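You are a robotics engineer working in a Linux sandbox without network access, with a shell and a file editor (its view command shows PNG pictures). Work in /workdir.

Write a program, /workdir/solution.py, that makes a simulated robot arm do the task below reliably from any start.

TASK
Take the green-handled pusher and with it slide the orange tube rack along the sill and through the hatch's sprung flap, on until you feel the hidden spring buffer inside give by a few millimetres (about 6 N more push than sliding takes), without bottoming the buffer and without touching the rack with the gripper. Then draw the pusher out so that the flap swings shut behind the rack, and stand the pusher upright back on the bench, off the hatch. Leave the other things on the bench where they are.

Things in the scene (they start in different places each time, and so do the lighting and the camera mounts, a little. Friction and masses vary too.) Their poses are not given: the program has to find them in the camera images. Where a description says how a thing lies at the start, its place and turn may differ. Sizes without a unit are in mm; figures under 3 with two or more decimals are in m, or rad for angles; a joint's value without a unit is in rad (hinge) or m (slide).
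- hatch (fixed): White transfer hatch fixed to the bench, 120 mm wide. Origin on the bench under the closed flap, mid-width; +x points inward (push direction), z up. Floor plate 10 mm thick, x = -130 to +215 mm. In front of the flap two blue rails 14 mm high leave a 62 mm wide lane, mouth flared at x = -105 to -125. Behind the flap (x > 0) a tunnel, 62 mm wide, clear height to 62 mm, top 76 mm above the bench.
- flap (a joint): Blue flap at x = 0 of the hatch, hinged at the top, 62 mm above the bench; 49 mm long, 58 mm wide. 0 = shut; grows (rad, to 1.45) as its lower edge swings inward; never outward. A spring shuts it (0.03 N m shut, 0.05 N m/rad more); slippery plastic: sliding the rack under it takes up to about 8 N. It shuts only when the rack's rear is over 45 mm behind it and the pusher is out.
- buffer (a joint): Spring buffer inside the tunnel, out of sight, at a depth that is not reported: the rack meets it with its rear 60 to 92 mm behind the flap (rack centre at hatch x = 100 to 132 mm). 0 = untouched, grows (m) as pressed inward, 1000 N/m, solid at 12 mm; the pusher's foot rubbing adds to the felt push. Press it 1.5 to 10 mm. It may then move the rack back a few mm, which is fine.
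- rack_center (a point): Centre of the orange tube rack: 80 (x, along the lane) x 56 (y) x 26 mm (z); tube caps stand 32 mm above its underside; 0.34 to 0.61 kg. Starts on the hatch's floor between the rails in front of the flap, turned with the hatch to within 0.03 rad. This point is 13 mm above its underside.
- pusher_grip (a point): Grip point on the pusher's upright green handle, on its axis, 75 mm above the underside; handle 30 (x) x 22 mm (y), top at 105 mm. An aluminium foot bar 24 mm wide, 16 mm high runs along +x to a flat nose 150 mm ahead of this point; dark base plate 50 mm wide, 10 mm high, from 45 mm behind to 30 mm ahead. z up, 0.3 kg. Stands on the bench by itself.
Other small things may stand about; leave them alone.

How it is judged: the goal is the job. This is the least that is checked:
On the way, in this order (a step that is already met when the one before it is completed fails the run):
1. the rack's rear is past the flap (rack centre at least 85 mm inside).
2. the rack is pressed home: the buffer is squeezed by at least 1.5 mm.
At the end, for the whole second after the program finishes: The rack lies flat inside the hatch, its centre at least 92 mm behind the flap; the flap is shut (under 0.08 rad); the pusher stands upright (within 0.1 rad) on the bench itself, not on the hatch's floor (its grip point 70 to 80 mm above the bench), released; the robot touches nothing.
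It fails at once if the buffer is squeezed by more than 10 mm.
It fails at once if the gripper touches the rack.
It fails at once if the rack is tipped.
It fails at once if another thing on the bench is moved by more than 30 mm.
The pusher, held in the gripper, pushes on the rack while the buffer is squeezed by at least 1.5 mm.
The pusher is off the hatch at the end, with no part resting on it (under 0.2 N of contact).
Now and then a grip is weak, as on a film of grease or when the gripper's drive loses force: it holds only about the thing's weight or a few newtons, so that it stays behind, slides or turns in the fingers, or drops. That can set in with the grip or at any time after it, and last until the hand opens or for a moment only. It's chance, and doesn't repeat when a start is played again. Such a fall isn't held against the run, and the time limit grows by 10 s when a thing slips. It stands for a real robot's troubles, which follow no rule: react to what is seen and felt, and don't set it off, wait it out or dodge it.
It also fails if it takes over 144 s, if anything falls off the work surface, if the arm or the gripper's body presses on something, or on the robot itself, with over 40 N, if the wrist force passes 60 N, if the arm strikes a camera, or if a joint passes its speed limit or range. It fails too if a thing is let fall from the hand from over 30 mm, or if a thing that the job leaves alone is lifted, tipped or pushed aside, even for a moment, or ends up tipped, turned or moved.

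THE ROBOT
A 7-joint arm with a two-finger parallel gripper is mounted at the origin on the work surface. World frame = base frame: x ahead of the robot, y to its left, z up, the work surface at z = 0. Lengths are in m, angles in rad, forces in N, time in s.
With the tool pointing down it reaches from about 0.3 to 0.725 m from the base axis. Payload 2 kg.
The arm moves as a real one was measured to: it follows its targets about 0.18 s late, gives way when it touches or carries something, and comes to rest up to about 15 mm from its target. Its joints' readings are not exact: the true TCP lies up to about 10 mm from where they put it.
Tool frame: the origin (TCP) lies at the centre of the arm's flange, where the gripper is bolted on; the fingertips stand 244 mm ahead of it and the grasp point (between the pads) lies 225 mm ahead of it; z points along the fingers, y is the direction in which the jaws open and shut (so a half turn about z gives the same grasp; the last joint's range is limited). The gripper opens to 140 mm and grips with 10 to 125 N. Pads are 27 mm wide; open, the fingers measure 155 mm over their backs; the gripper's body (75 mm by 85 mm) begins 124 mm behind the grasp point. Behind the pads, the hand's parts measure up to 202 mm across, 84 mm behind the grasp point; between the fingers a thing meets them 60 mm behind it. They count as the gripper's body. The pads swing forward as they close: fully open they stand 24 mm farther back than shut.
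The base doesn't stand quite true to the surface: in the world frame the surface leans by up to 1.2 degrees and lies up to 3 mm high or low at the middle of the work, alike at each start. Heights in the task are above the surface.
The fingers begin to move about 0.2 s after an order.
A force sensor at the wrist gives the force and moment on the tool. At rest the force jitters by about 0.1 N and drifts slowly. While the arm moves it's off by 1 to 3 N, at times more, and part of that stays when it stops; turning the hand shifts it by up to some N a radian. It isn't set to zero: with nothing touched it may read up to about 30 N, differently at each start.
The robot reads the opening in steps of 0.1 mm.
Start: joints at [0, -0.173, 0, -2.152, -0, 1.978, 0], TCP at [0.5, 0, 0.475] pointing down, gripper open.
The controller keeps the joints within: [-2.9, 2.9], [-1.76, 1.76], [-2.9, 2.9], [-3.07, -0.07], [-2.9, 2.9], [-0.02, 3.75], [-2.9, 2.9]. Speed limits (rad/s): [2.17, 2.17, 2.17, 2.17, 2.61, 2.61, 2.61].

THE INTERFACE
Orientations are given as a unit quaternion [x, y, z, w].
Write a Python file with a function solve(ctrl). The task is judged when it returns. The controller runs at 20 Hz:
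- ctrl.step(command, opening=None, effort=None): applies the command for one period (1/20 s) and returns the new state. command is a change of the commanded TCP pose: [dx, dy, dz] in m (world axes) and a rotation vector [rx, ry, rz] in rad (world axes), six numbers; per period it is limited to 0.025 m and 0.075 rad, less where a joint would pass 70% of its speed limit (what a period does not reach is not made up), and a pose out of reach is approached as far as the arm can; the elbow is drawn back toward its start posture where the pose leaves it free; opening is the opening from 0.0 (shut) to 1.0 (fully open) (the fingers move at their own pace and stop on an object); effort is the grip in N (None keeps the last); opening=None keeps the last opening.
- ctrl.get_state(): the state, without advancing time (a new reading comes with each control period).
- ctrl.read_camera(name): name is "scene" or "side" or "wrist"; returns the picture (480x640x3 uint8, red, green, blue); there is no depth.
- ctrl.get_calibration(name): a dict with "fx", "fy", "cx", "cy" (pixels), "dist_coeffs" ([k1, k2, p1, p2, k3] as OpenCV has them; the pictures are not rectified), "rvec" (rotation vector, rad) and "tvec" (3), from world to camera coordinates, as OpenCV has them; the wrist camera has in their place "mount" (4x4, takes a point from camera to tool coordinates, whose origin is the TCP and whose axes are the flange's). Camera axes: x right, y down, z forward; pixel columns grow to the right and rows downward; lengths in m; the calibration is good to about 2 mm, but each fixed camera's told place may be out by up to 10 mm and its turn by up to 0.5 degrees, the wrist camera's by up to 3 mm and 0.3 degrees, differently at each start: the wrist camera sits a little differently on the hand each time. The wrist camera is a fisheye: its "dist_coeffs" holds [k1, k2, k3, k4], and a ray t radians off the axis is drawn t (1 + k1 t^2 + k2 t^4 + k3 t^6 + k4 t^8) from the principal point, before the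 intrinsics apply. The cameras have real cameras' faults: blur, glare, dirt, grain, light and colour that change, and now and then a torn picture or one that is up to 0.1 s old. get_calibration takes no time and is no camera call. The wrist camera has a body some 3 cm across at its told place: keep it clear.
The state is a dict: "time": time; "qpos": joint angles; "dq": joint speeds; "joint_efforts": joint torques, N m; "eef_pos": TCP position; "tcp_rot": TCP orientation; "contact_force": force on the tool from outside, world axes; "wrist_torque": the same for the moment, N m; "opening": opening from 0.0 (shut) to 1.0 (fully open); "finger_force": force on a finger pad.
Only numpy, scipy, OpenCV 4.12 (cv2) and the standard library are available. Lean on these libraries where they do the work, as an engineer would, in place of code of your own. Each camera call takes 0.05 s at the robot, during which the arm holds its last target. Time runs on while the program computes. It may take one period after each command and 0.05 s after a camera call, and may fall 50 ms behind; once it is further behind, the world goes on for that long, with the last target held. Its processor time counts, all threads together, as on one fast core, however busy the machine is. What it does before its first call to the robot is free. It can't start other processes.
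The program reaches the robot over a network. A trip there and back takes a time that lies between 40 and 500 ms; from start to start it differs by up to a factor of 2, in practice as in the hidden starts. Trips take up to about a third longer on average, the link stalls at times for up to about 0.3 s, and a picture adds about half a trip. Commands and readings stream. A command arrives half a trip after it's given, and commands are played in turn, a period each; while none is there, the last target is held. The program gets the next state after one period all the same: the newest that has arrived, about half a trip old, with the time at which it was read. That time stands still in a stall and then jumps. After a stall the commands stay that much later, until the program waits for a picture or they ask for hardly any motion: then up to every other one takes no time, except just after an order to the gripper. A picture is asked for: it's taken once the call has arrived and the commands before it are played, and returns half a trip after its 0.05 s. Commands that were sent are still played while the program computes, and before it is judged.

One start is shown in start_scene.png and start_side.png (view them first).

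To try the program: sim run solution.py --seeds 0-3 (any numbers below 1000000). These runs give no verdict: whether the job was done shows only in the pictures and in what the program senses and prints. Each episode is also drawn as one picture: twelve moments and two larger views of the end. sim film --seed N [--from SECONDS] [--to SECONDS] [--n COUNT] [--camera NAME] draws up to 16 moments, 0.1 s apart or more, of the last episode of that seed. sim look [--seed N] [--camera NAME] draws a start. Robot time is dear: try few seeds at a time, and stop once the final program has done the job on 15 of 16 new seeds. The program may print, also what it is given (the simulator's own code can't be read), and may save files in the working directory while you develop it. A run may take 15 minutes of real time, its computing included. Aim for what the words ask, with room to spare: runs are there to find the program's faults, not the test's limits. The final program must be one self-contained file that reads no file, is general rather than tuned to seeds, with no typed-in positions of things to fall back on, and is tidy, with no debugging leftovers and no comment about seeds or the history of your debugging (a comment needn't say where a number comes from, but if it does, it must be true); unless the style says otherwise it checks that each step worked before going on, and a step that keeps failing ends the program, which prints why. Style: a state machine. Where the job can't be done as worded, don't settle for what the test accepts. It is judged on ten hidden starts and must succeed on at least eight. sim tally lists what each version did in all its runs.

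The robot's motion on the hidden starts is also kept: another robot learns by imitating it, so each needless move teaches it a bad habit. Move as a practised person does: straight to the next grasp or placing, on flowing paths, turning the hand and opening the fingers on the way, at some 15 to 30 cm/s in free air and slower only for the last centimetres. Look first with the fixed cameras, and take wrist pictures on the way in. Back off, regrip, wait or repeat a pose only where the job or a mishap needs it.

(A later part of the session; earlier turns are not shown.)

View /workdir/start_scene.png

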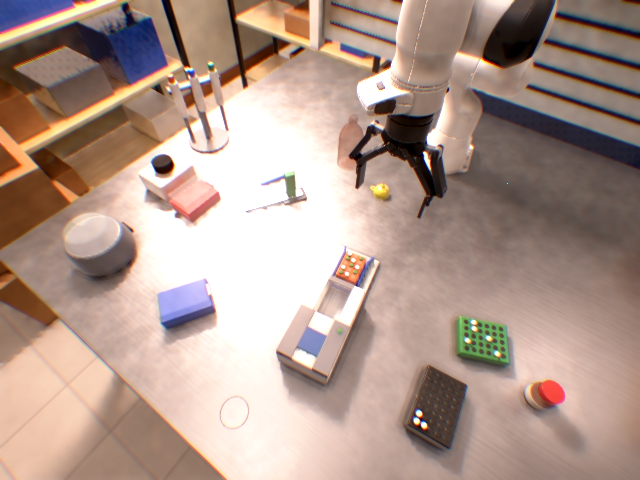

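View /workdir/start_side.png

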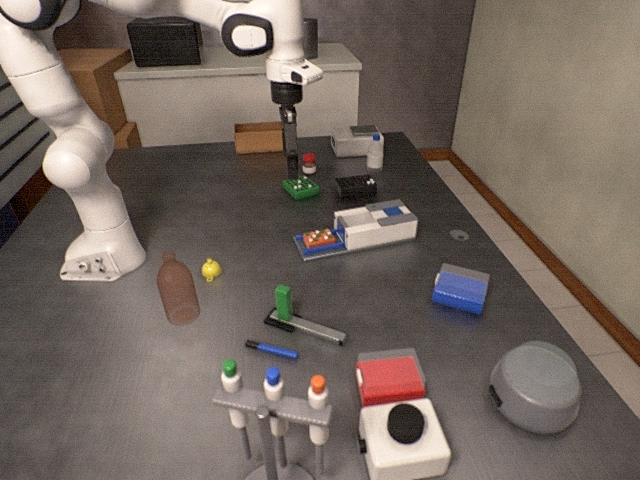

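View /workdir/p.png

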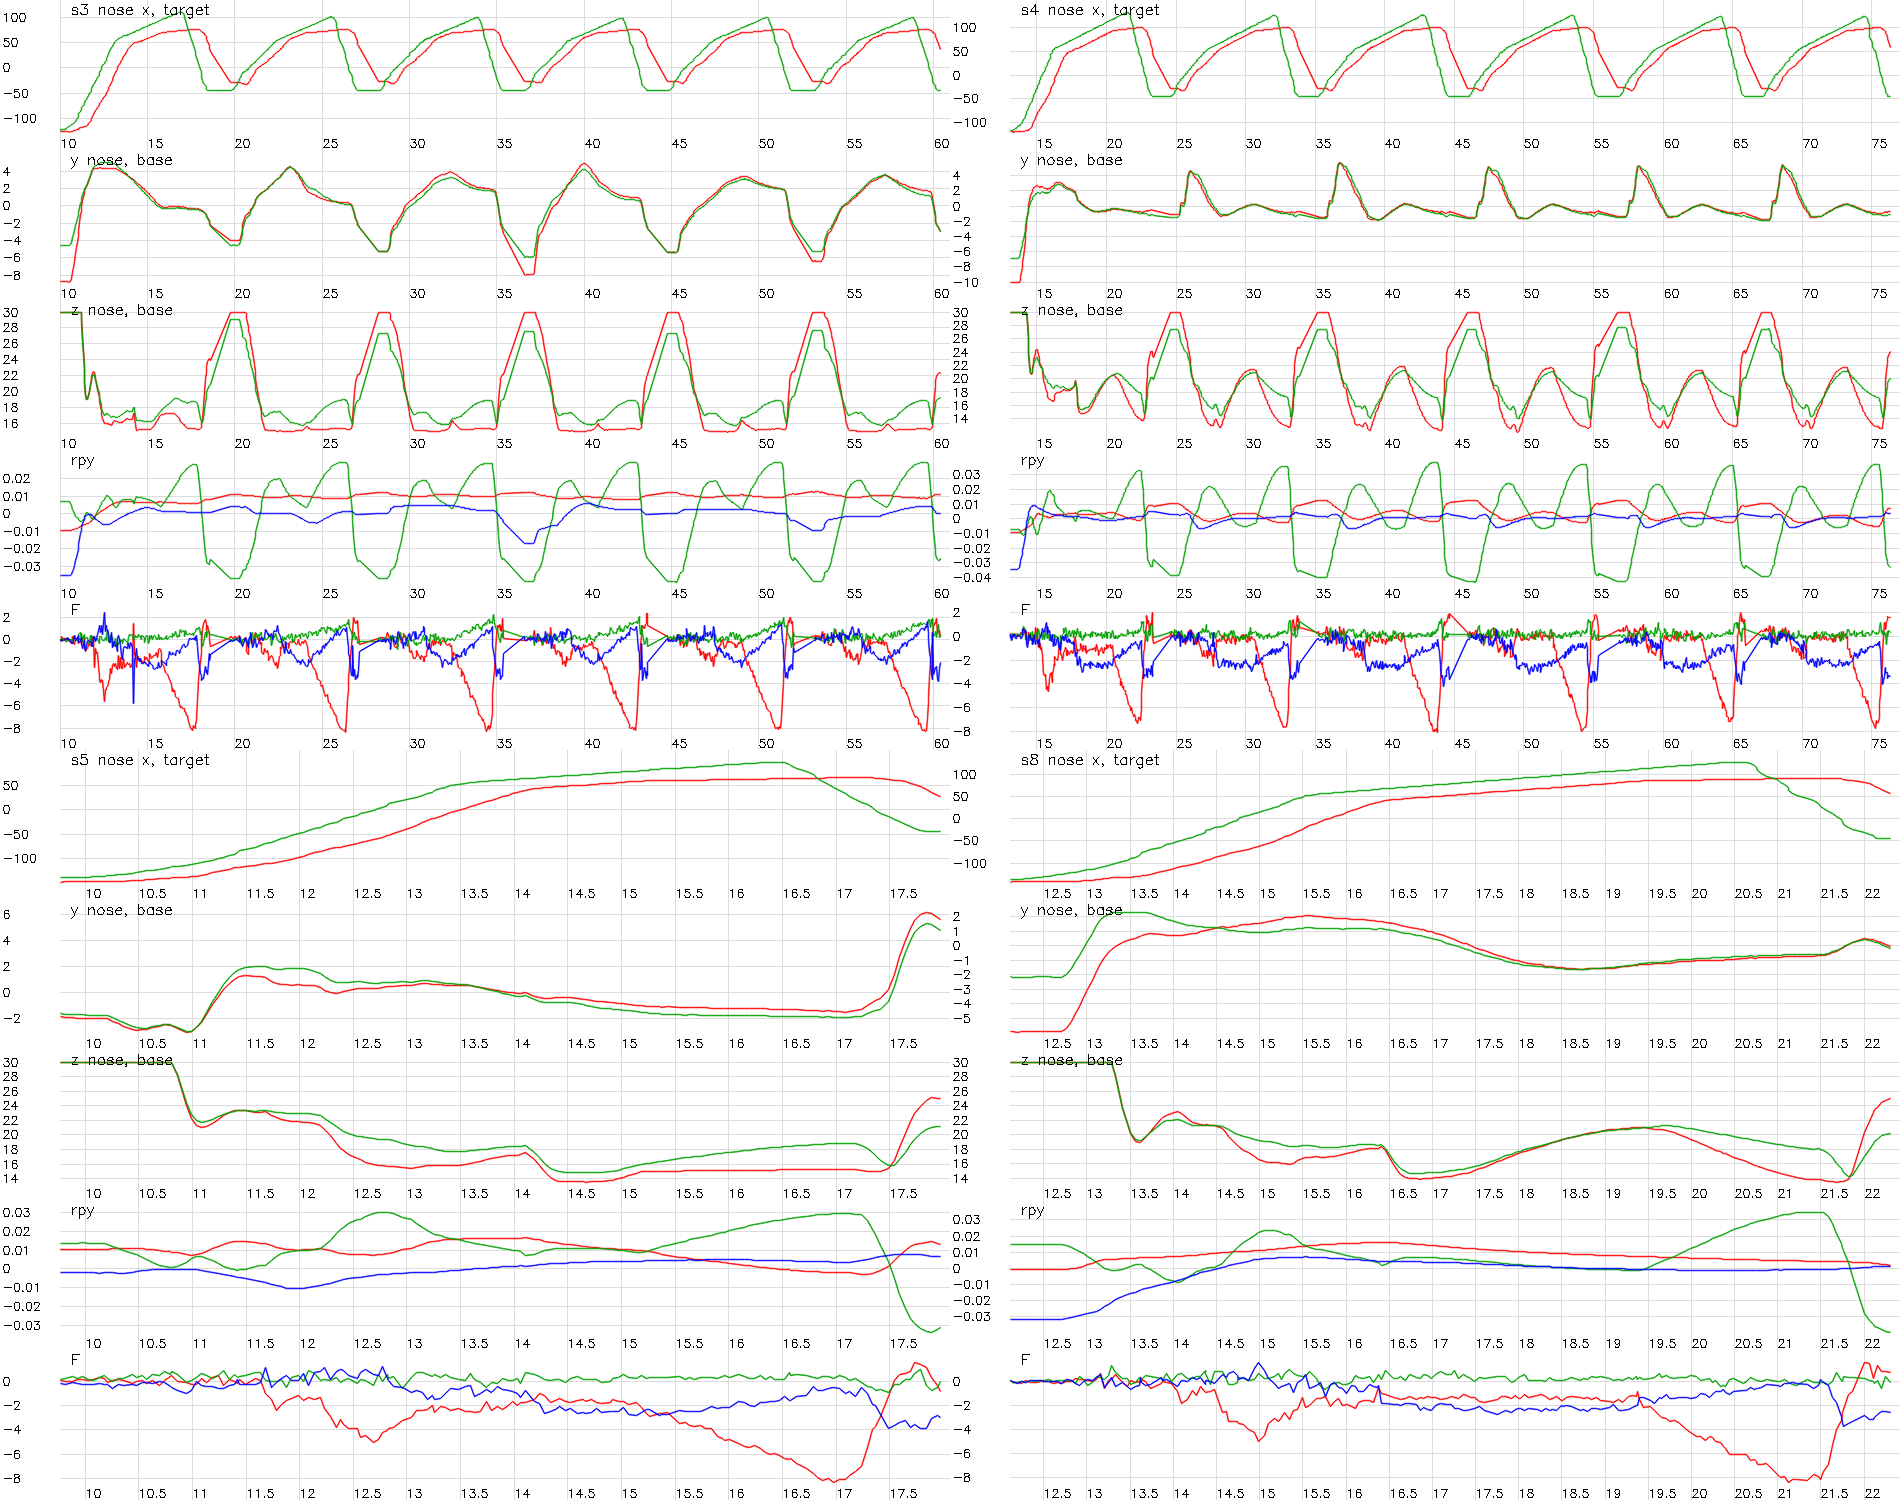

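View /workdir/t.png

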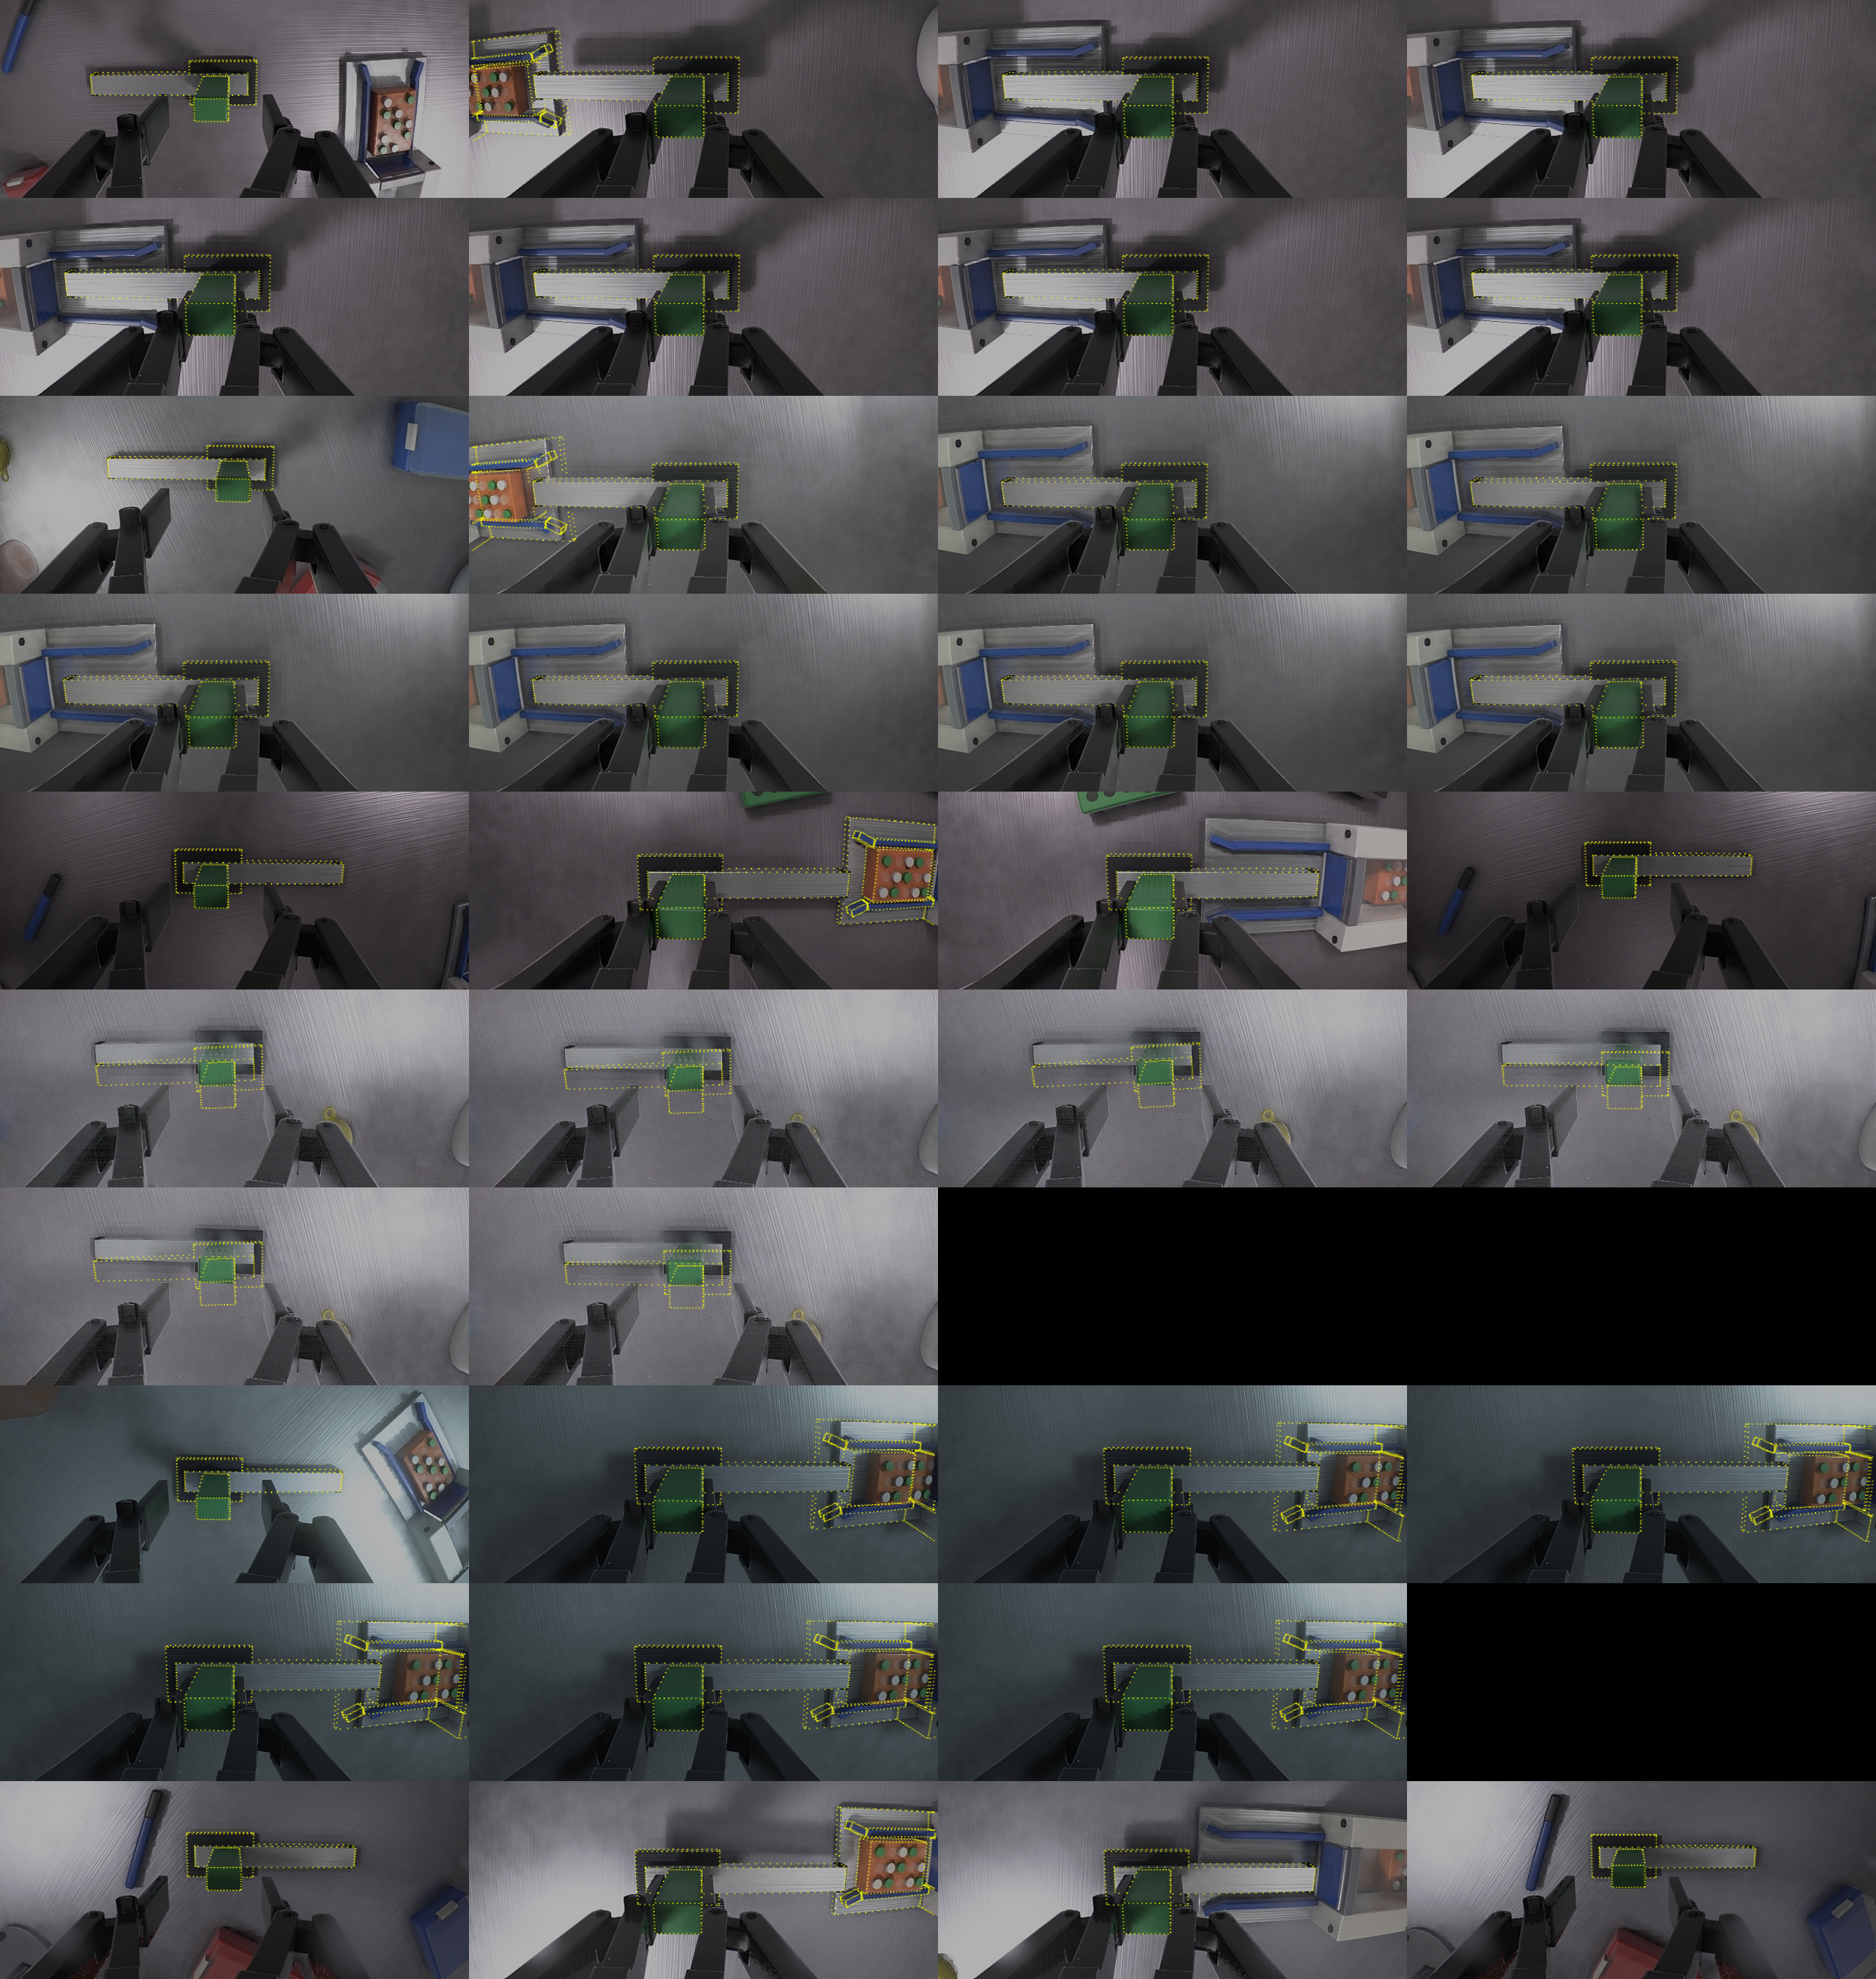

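```bash
cd /workdir; for s in 1 2 3 4 5 6 7 8; do cp data/s$s.pkl data/s800$s.pkl; done; python3 - <<'E'
s=open('main.py').read()
a=s.index("        sides = np.array([self.cast");b=s.index("def edge_score")
s=s[:a]+'''        behind, ahead = (self.cast(origin, view.rays(pixels + side * normals) @ place[:3, :3])[1] for side in (-1, 1))
        channels, senses = np.full(len(points), LIGHT), 1 * (behind == DARK) - (ahead == DARK)
        for colour in (ORANGE, BLUE, GREEN):
            sense = 1 * (ahead == colour) - (behind == colour)
            channels[sense != 0], senses[sense != 0] = colour, sense[sense != 0]
        shown = view.shows(pixels)
        return Edges(*(values[shown] for values in (points, pixels, normals, channels, senses)))


def edge_response(view, edges, offsets):
    """How much the picture looks like each expected edge, at offsets along its normal."""
    across = np.r_[offsets[0] - 1, offsets, offsets[-1] + 1]
    lines = edges.pixels[:, None] + edges.normals[:, None] * across[:, None]
    values = view.sample(LIGHT, lines)
    brightness = values.mean(axis=1, keepdims=True)
    for colour in (ORANGE, BLUE, GREEN):
        values[edges.channels == colour] = view.sample(colour, lines[edges.channels == colour])
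    return agreement((values[:, 2:] - values[:, :-2]) / brightness, edges)


def agreement(slopes, edges):
    senses = edges.senses[:, None].astype(slopes.dtype)
    return np.where(senses == 0, np.abs(slopes), np.maximum(senses * slopes, 0))


'''+s[b:]
s=s.replace('''"""Visible edge points, their pixels and picture normals, and the colours on their two sides."""''','''"""The edge points that a camera sees when the shape is at the given place."""''')
s=s.replace("from collections import Counter, deque","from collections import Counter, deque, namedtuple")
s=s.replace('''- shapes


''','''- shapes

# For each edge point: the map that shows it best, and whether that map rises (1)
# or falls (-1) along the normal, or may do either (0).
Edges = namedtuple("Edges", "points pixels normals channels senses")


''')
s=s.replace("edge_response(view, *shape.edges(view, place)[1:], np","edge_response(view, shape.edges(view, place), np")
s=s.replace("        points, pixels, normals, sides = shape.edges(view, changed(change))\n","        edges = shape.edges(view, changed(change))\n        points, pixels, normals = edges[:3]\n").replace("edge_response(view, pixels, normals, sides, offsets)","edge_response(view, edges, offsets)")
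a=s.index("def measure_pusher");b=s.index("def flap_is_shut")
s=s[:a]+'''def search(shape, view, guesses, spans, count):
    """Tries each guess at all shifts within spans along its x and y axes, and returns the best few poses."""
    shifts = np.stack(np.meshgrid(*[np.arange(-span, span + MM, 2.5 * MM) for span in spans])).reshape(2, -1)
    trials = []
    for guess in guesses:
        edges = shape.edges(view, guess)
        if len(edges.points) < 10:
            continue
        flow = np.stack([view.project(apply(guess, edges.points + MM * axis)) - edges.pixels
                         for axis in np.eye(3)[:2]], axis=2) / MM
        columns, rows = (edges.pixels[:, :, None] + flow @ shifts).astype(np.float32).swapaxes(0, 1)
        slopes = np.zeros_like(rows)
        for channel in np.unique(edges.channels):
            own = edges.channels == channel
            for gradient, normal in zip(view.gradients[channel], edges.normals[own].T):
                slopes[own] += cv2.remap(gradient, columns[own], rows[own], cv2.INTER_NEAREST) * normal[:, None]
        scores = np.tanh(agreement(slopes, edges) / 0.1).mean(axis=0)
        trials.append((scores.max(), guess @ pose((*shifts[:, scores.argmax()], 0))))
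    return [place for _, place in sorted(trials, key=lambda trial: -trial[0])[:count]] or guesses[:1]


def headings(place, span):
    return [level_pose(place[:3, 3], yaw_of(place) + turn) for turn in np.arange(-span, span + 0.01, 0.025)]


def measure_pusher(view, rough, disturbed):
    """The free pusher's pose and the score. A disturbed one may lean with its foot on something."""
    span, pitches, tilt = (0.4, (0, -0.1, -0.22), 0.05) if disturbed else (0.15, (0,), 0.015)
    guesses = [level @ pose(rotvec=(0, pitch, 0)) for level in headings(rough, span) for pitch in pitches]
    guesses = search(PUSHER_OUTLINE, view, guesses, (0.04, 0.04), 2 + 2 * len(pitches))
    return best_fit(PUSHER, view, guesses, (0.006, 0.006, 0.008, tilt, tilt, 0.04), (8, 8, 5, 3))


def measure_held_pusher(view, expected):
    """The held pusher's pose and the score. It may have slid between the pads."""
    guesses = [expected @ pose((0, 0, -drop * MM)) for drop in range(0, 50, 8)]
    guesses = search(PUSHER_OUTLINE, view, guesses, (0.005, 0.015), 2)
    return best_fit(PUSHER, view, [expected] + guesses, (0.003, 0.005, 0.004, 0.03, 0.006, 0.01), (12, 8, 5, 3))


def measure_hatch(view, rough):
    """The hatch's pose, the rack's pose in it, and the score."""
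    guesses = search(HATCH_ALONE, view, headings(rough, 0.1), (0.04, 0.035), 4)
    hatch, score = best_fit(HATCH_ALONE, view, guesses, (0.006, 0.005, 0.005, 0.012, 0.007, 0.03), (8, 6, 4, 3))
    guess, = search(RACK, view, [hatch @ RACK_START], (0.02, 0.0025), 1)
    rack = fit(RACK, view, guess, (0.004, 0.003, 1e-4, 1e-4, 1e-4, 0.03), (5, 3))
    return hatch, inv(hatch) @ rack, score


'''+s[b:]
a=s.index("RACK = Shape(");b=s.index("# ---------------------------------------------------------------- search with")
s=s[:a]+'''RACK = Shape([box(ORANGE, (-40, 40), (-28, 28), (-13, 13))])
RACK_START = pose(np.array([-55, 0, 23]) * MM)  # the middle of the lane, where searches for the rack begin
RACK_IN_LANE = [(RACK_START, RACK.halves[0], ORANGE)]
HATCH = Shape(hatch_boxes() + RACK_IN_LANE)
HATCH_ALONE = Shape(hatch_boxes(), screens=RACK_IN_LANE)

'''+s[b:]
s=s.replace('''    def plan(''','''    @cached_property
    def gradients(self):
        """For each map, its broadly smoothed x and y slopes relative to the brightness."""
        scale = self.clear / cv2.GaussianBlur(self.maps[LIGHT], (0, 0), 2)
        smooth = [cv2.GaussianBlur(values, (0, 0), 1.3) for values in self.maps]
        return [[cv2.Sobel(values, -1, dx, 1 - dx, scale=0.25) * scale for dx in (1, 0)] for values in smooth]

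    def plan(''').replace("namedtuple\n","namedtuple\nfrom functools import cached_property\n",1)
s=s.replace('''        for target in path:
            self.step_holding(target, yielding=self.hatch[:3, 0])
''','''        light_trim = self.arm.trim
        for target in path:
            self.step_holding(target, yielding=self.hatch[:3, 0])
''').replace('''            if self.feels_buffer(depth, force):
''','''            if force < 0.75 * PRESS_FORCE:
                light_trim = self.arm.trim
            if self.feels_buffer(depth, force):
                self.arm.trim = light_trim  # the trim against the buffer's load would rear the nose on the way out
''').replace("-45 * MM, 42","-50 * MM, 42")
open('main.py','w').write(s)
E
cat > a4.py <<'E'
exec(open('main.py').read()); import off,sys,time
cv2.setNumThreads(1)
np.set_printoptions(precision=3,suppress=True,linewidth=160)
rng=np.random.default_rng(0);ims=[]
def jit(P): return P@level_pose((*rng.uniform(-.012,.012,2),0),rng.uniform(-.04,.04))
for s in sys.argv[1:]:
    log,pics,N=off.load(s)
    V=[View(p[2],p[3],off.tool_of(p[4])) for p in pics[:5]]
    P=find_pusher(V[:2]);H=find_hatch(V[:2]);t=time.process_time()
    p,sc=measure_pusher(V[2],P,False);t=time.process_time()-t
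    R=[measure_pusher(V[2],jit(P),i==0) for i in range(5)]
    print(s,'P %.2f %.2fs'%(sc,t),np.abs([difference(r[0],p) for r in R]).max(0)*1e3,'wrong %.2f'%measure_pusher(V[2],P@pose((0,.07,0)),False)[1])
    if len(V)<4 or pics[3][0]!='wrist': continue
    v=V[3];held=[n[3] for n in N if n[0]=='p' and n[1]==3][0];h2,s2=measure_held_pusher(v,held);v.hide(apply(held,FOOT.points));t=time.process_time()
    h,r,sc=measure_hatch(v,H);t=time.process_time()-t
    R=[measure_hatch(v,jit(H)) for i in range(5)]
    print('    held %.2f H %.2f %.2fs'%(s2,sc,t),to_vector(h),difference(h,H)[[0,1,5]],r[:2,3],np.abs([difference(q[0],h) for q in R]).max(0)*1e3)
    ims.append(off.draw(v,[(HATCH_ALONE,h),(RACK,h@r)],190,2.5))
    if len(V)>4 and pics[4][0]=='wrist':
        flap_is_shut(V[4],h);V[4].hide(apply(V[4].pose@inv(v.pose)@held,PUSHER.points));f=fit(Shape(hatch_boxes()),V[4],h,(.006,.005,.005,.02,.02,.03),(8,6,4,3));print('    2nd look',to_vector(inv(h)@f)*1e3)
off.sheet(ims,4)
E
OMP_NUM_THREADS=1 python3 a4.py 800{1..8}
```

View /workdir/t.png

```text
8001 P 0.73 0.05s [0.012 0.05  0.025 1.39  0.658 0.342] wrong 0.19
    held 0.71 H 0.66 0.10s [ 0.731  0.041 -0.    -0.011 -0.004  0.186] [0.01  0.006 0.031] [-0.057  0.002] [0.052 0.037 0.086 0.577 0.313 0.319]
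  flap -0.011457847 0.5108501 0.48282516
    2nd look [ -0.434  -0.098  -3.06  -25.999 -13.294   2.848]
8002 P 0.69 0.05s [0.019 0.051 0.07  0.814 0.697 0.639] wrong 0.36
    held 0.60 H 0.66 0.07s [ 0.708 -0.065  0.    -0.003 -0.002 -0.164] [ 0.008 -0.012  0.007] [-0.063  0.   ] [0.081 0.066 0.205 0.725 0.962 0.666]
  flap 0.0073378016 0.45750368 0.33316183
    2nd look [ -1.496   0.266  -2.407   2.344 -33.803 -12.17 ]
8003 P 0.76 0.05s [0.046 0.066 0.209 1.496 1.224 0.46 ] wrong 0.29
    held 0.75 H 0.67 0.08s [ 0.641  0.048  0.    -0.005  0.002  0.031] [0.015 0.008 0.017] [-0.053 -0.   ] [0.208 0.032 0.092 3.796 0.554 0.488]
  flap -0.019564189 0.39728886 0.31530583
    2nd look [  0.123   0.851   1.943   5.786 -60.205 -10.449]
8004 P 0.75 0.05s [0.017 0.031 0.519 6.42  2.024 0.294] wrong 0.25
    held 0.71 H 0.64 0.09s [ 0.729  0.001 -0.002  0.004 -0.004 -0.17 ] [0.02  0.003 0.011] [-0.051  0.   ] [0.123 0.078 0.11  2.29  1.154 0.362]
  flap 0.047289006 0.48158774 0.45365012
    2nd look [  0.23   -0.495  -1.075  14.27  -47.028  -3.552]
8005 P 0.75 0.05s [0.054 0.044 0.084 1.105 0.579 0.503] wrong 0.20
    held 0.71 H 0.71 0.08s [ 0.73   0.185  0.001 -0.006 -0.007 -0.083] [ 0.022 -0.004  0.001] [-0.067  0.002] [0.026 0.031 0.018 0.502 0.372 0.583]
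  flap -0.002461459 0.5303061 0.47445458
    2nd look [ -1.186  -1.19   -2.309 -23.688 -18.47    3.482]
8006 P 0.67 0.05s [0.015 0.033 0.016 1.559 0.682 0.337] wrong 0.20
8007 P 0.65 0.05s [0.093 0.064 0.249 1.239 1.311 1.548] wrong 0.13
    held 0.69 H 0.54 0.09s [ 0.701  0.007  0.003 -0.005 -0.001 -0.106] [ 0.015 -0.008  0.034] [-0.053 -0.   ] [0.46  0.461 0.887 3.128 0.409 0.644]
  flap -0.54247755 0.19687891 0.13783589
    2nd look [  0.523   0.16    2.027   4.65  -24.331   5.385]
8008 P 0.75 0.05s [0.029 0.011 0.129 0.637 0.554 0.933] wrong 0.21
    held 0.66 H 0.66 0.09s [ 0.72   0.104  0.002 -0.003 -0.005  0.117] [0.016 0.007 0.023] [-0.066 -0.001] [0.174 0.029 0.137 0.546 0.12  0.433]
  flap -0.03157482 0.33734584 0.3991214
    2nd look [ -2.624   0.239  -0.545 -20.885 -30.136   2.708]
```

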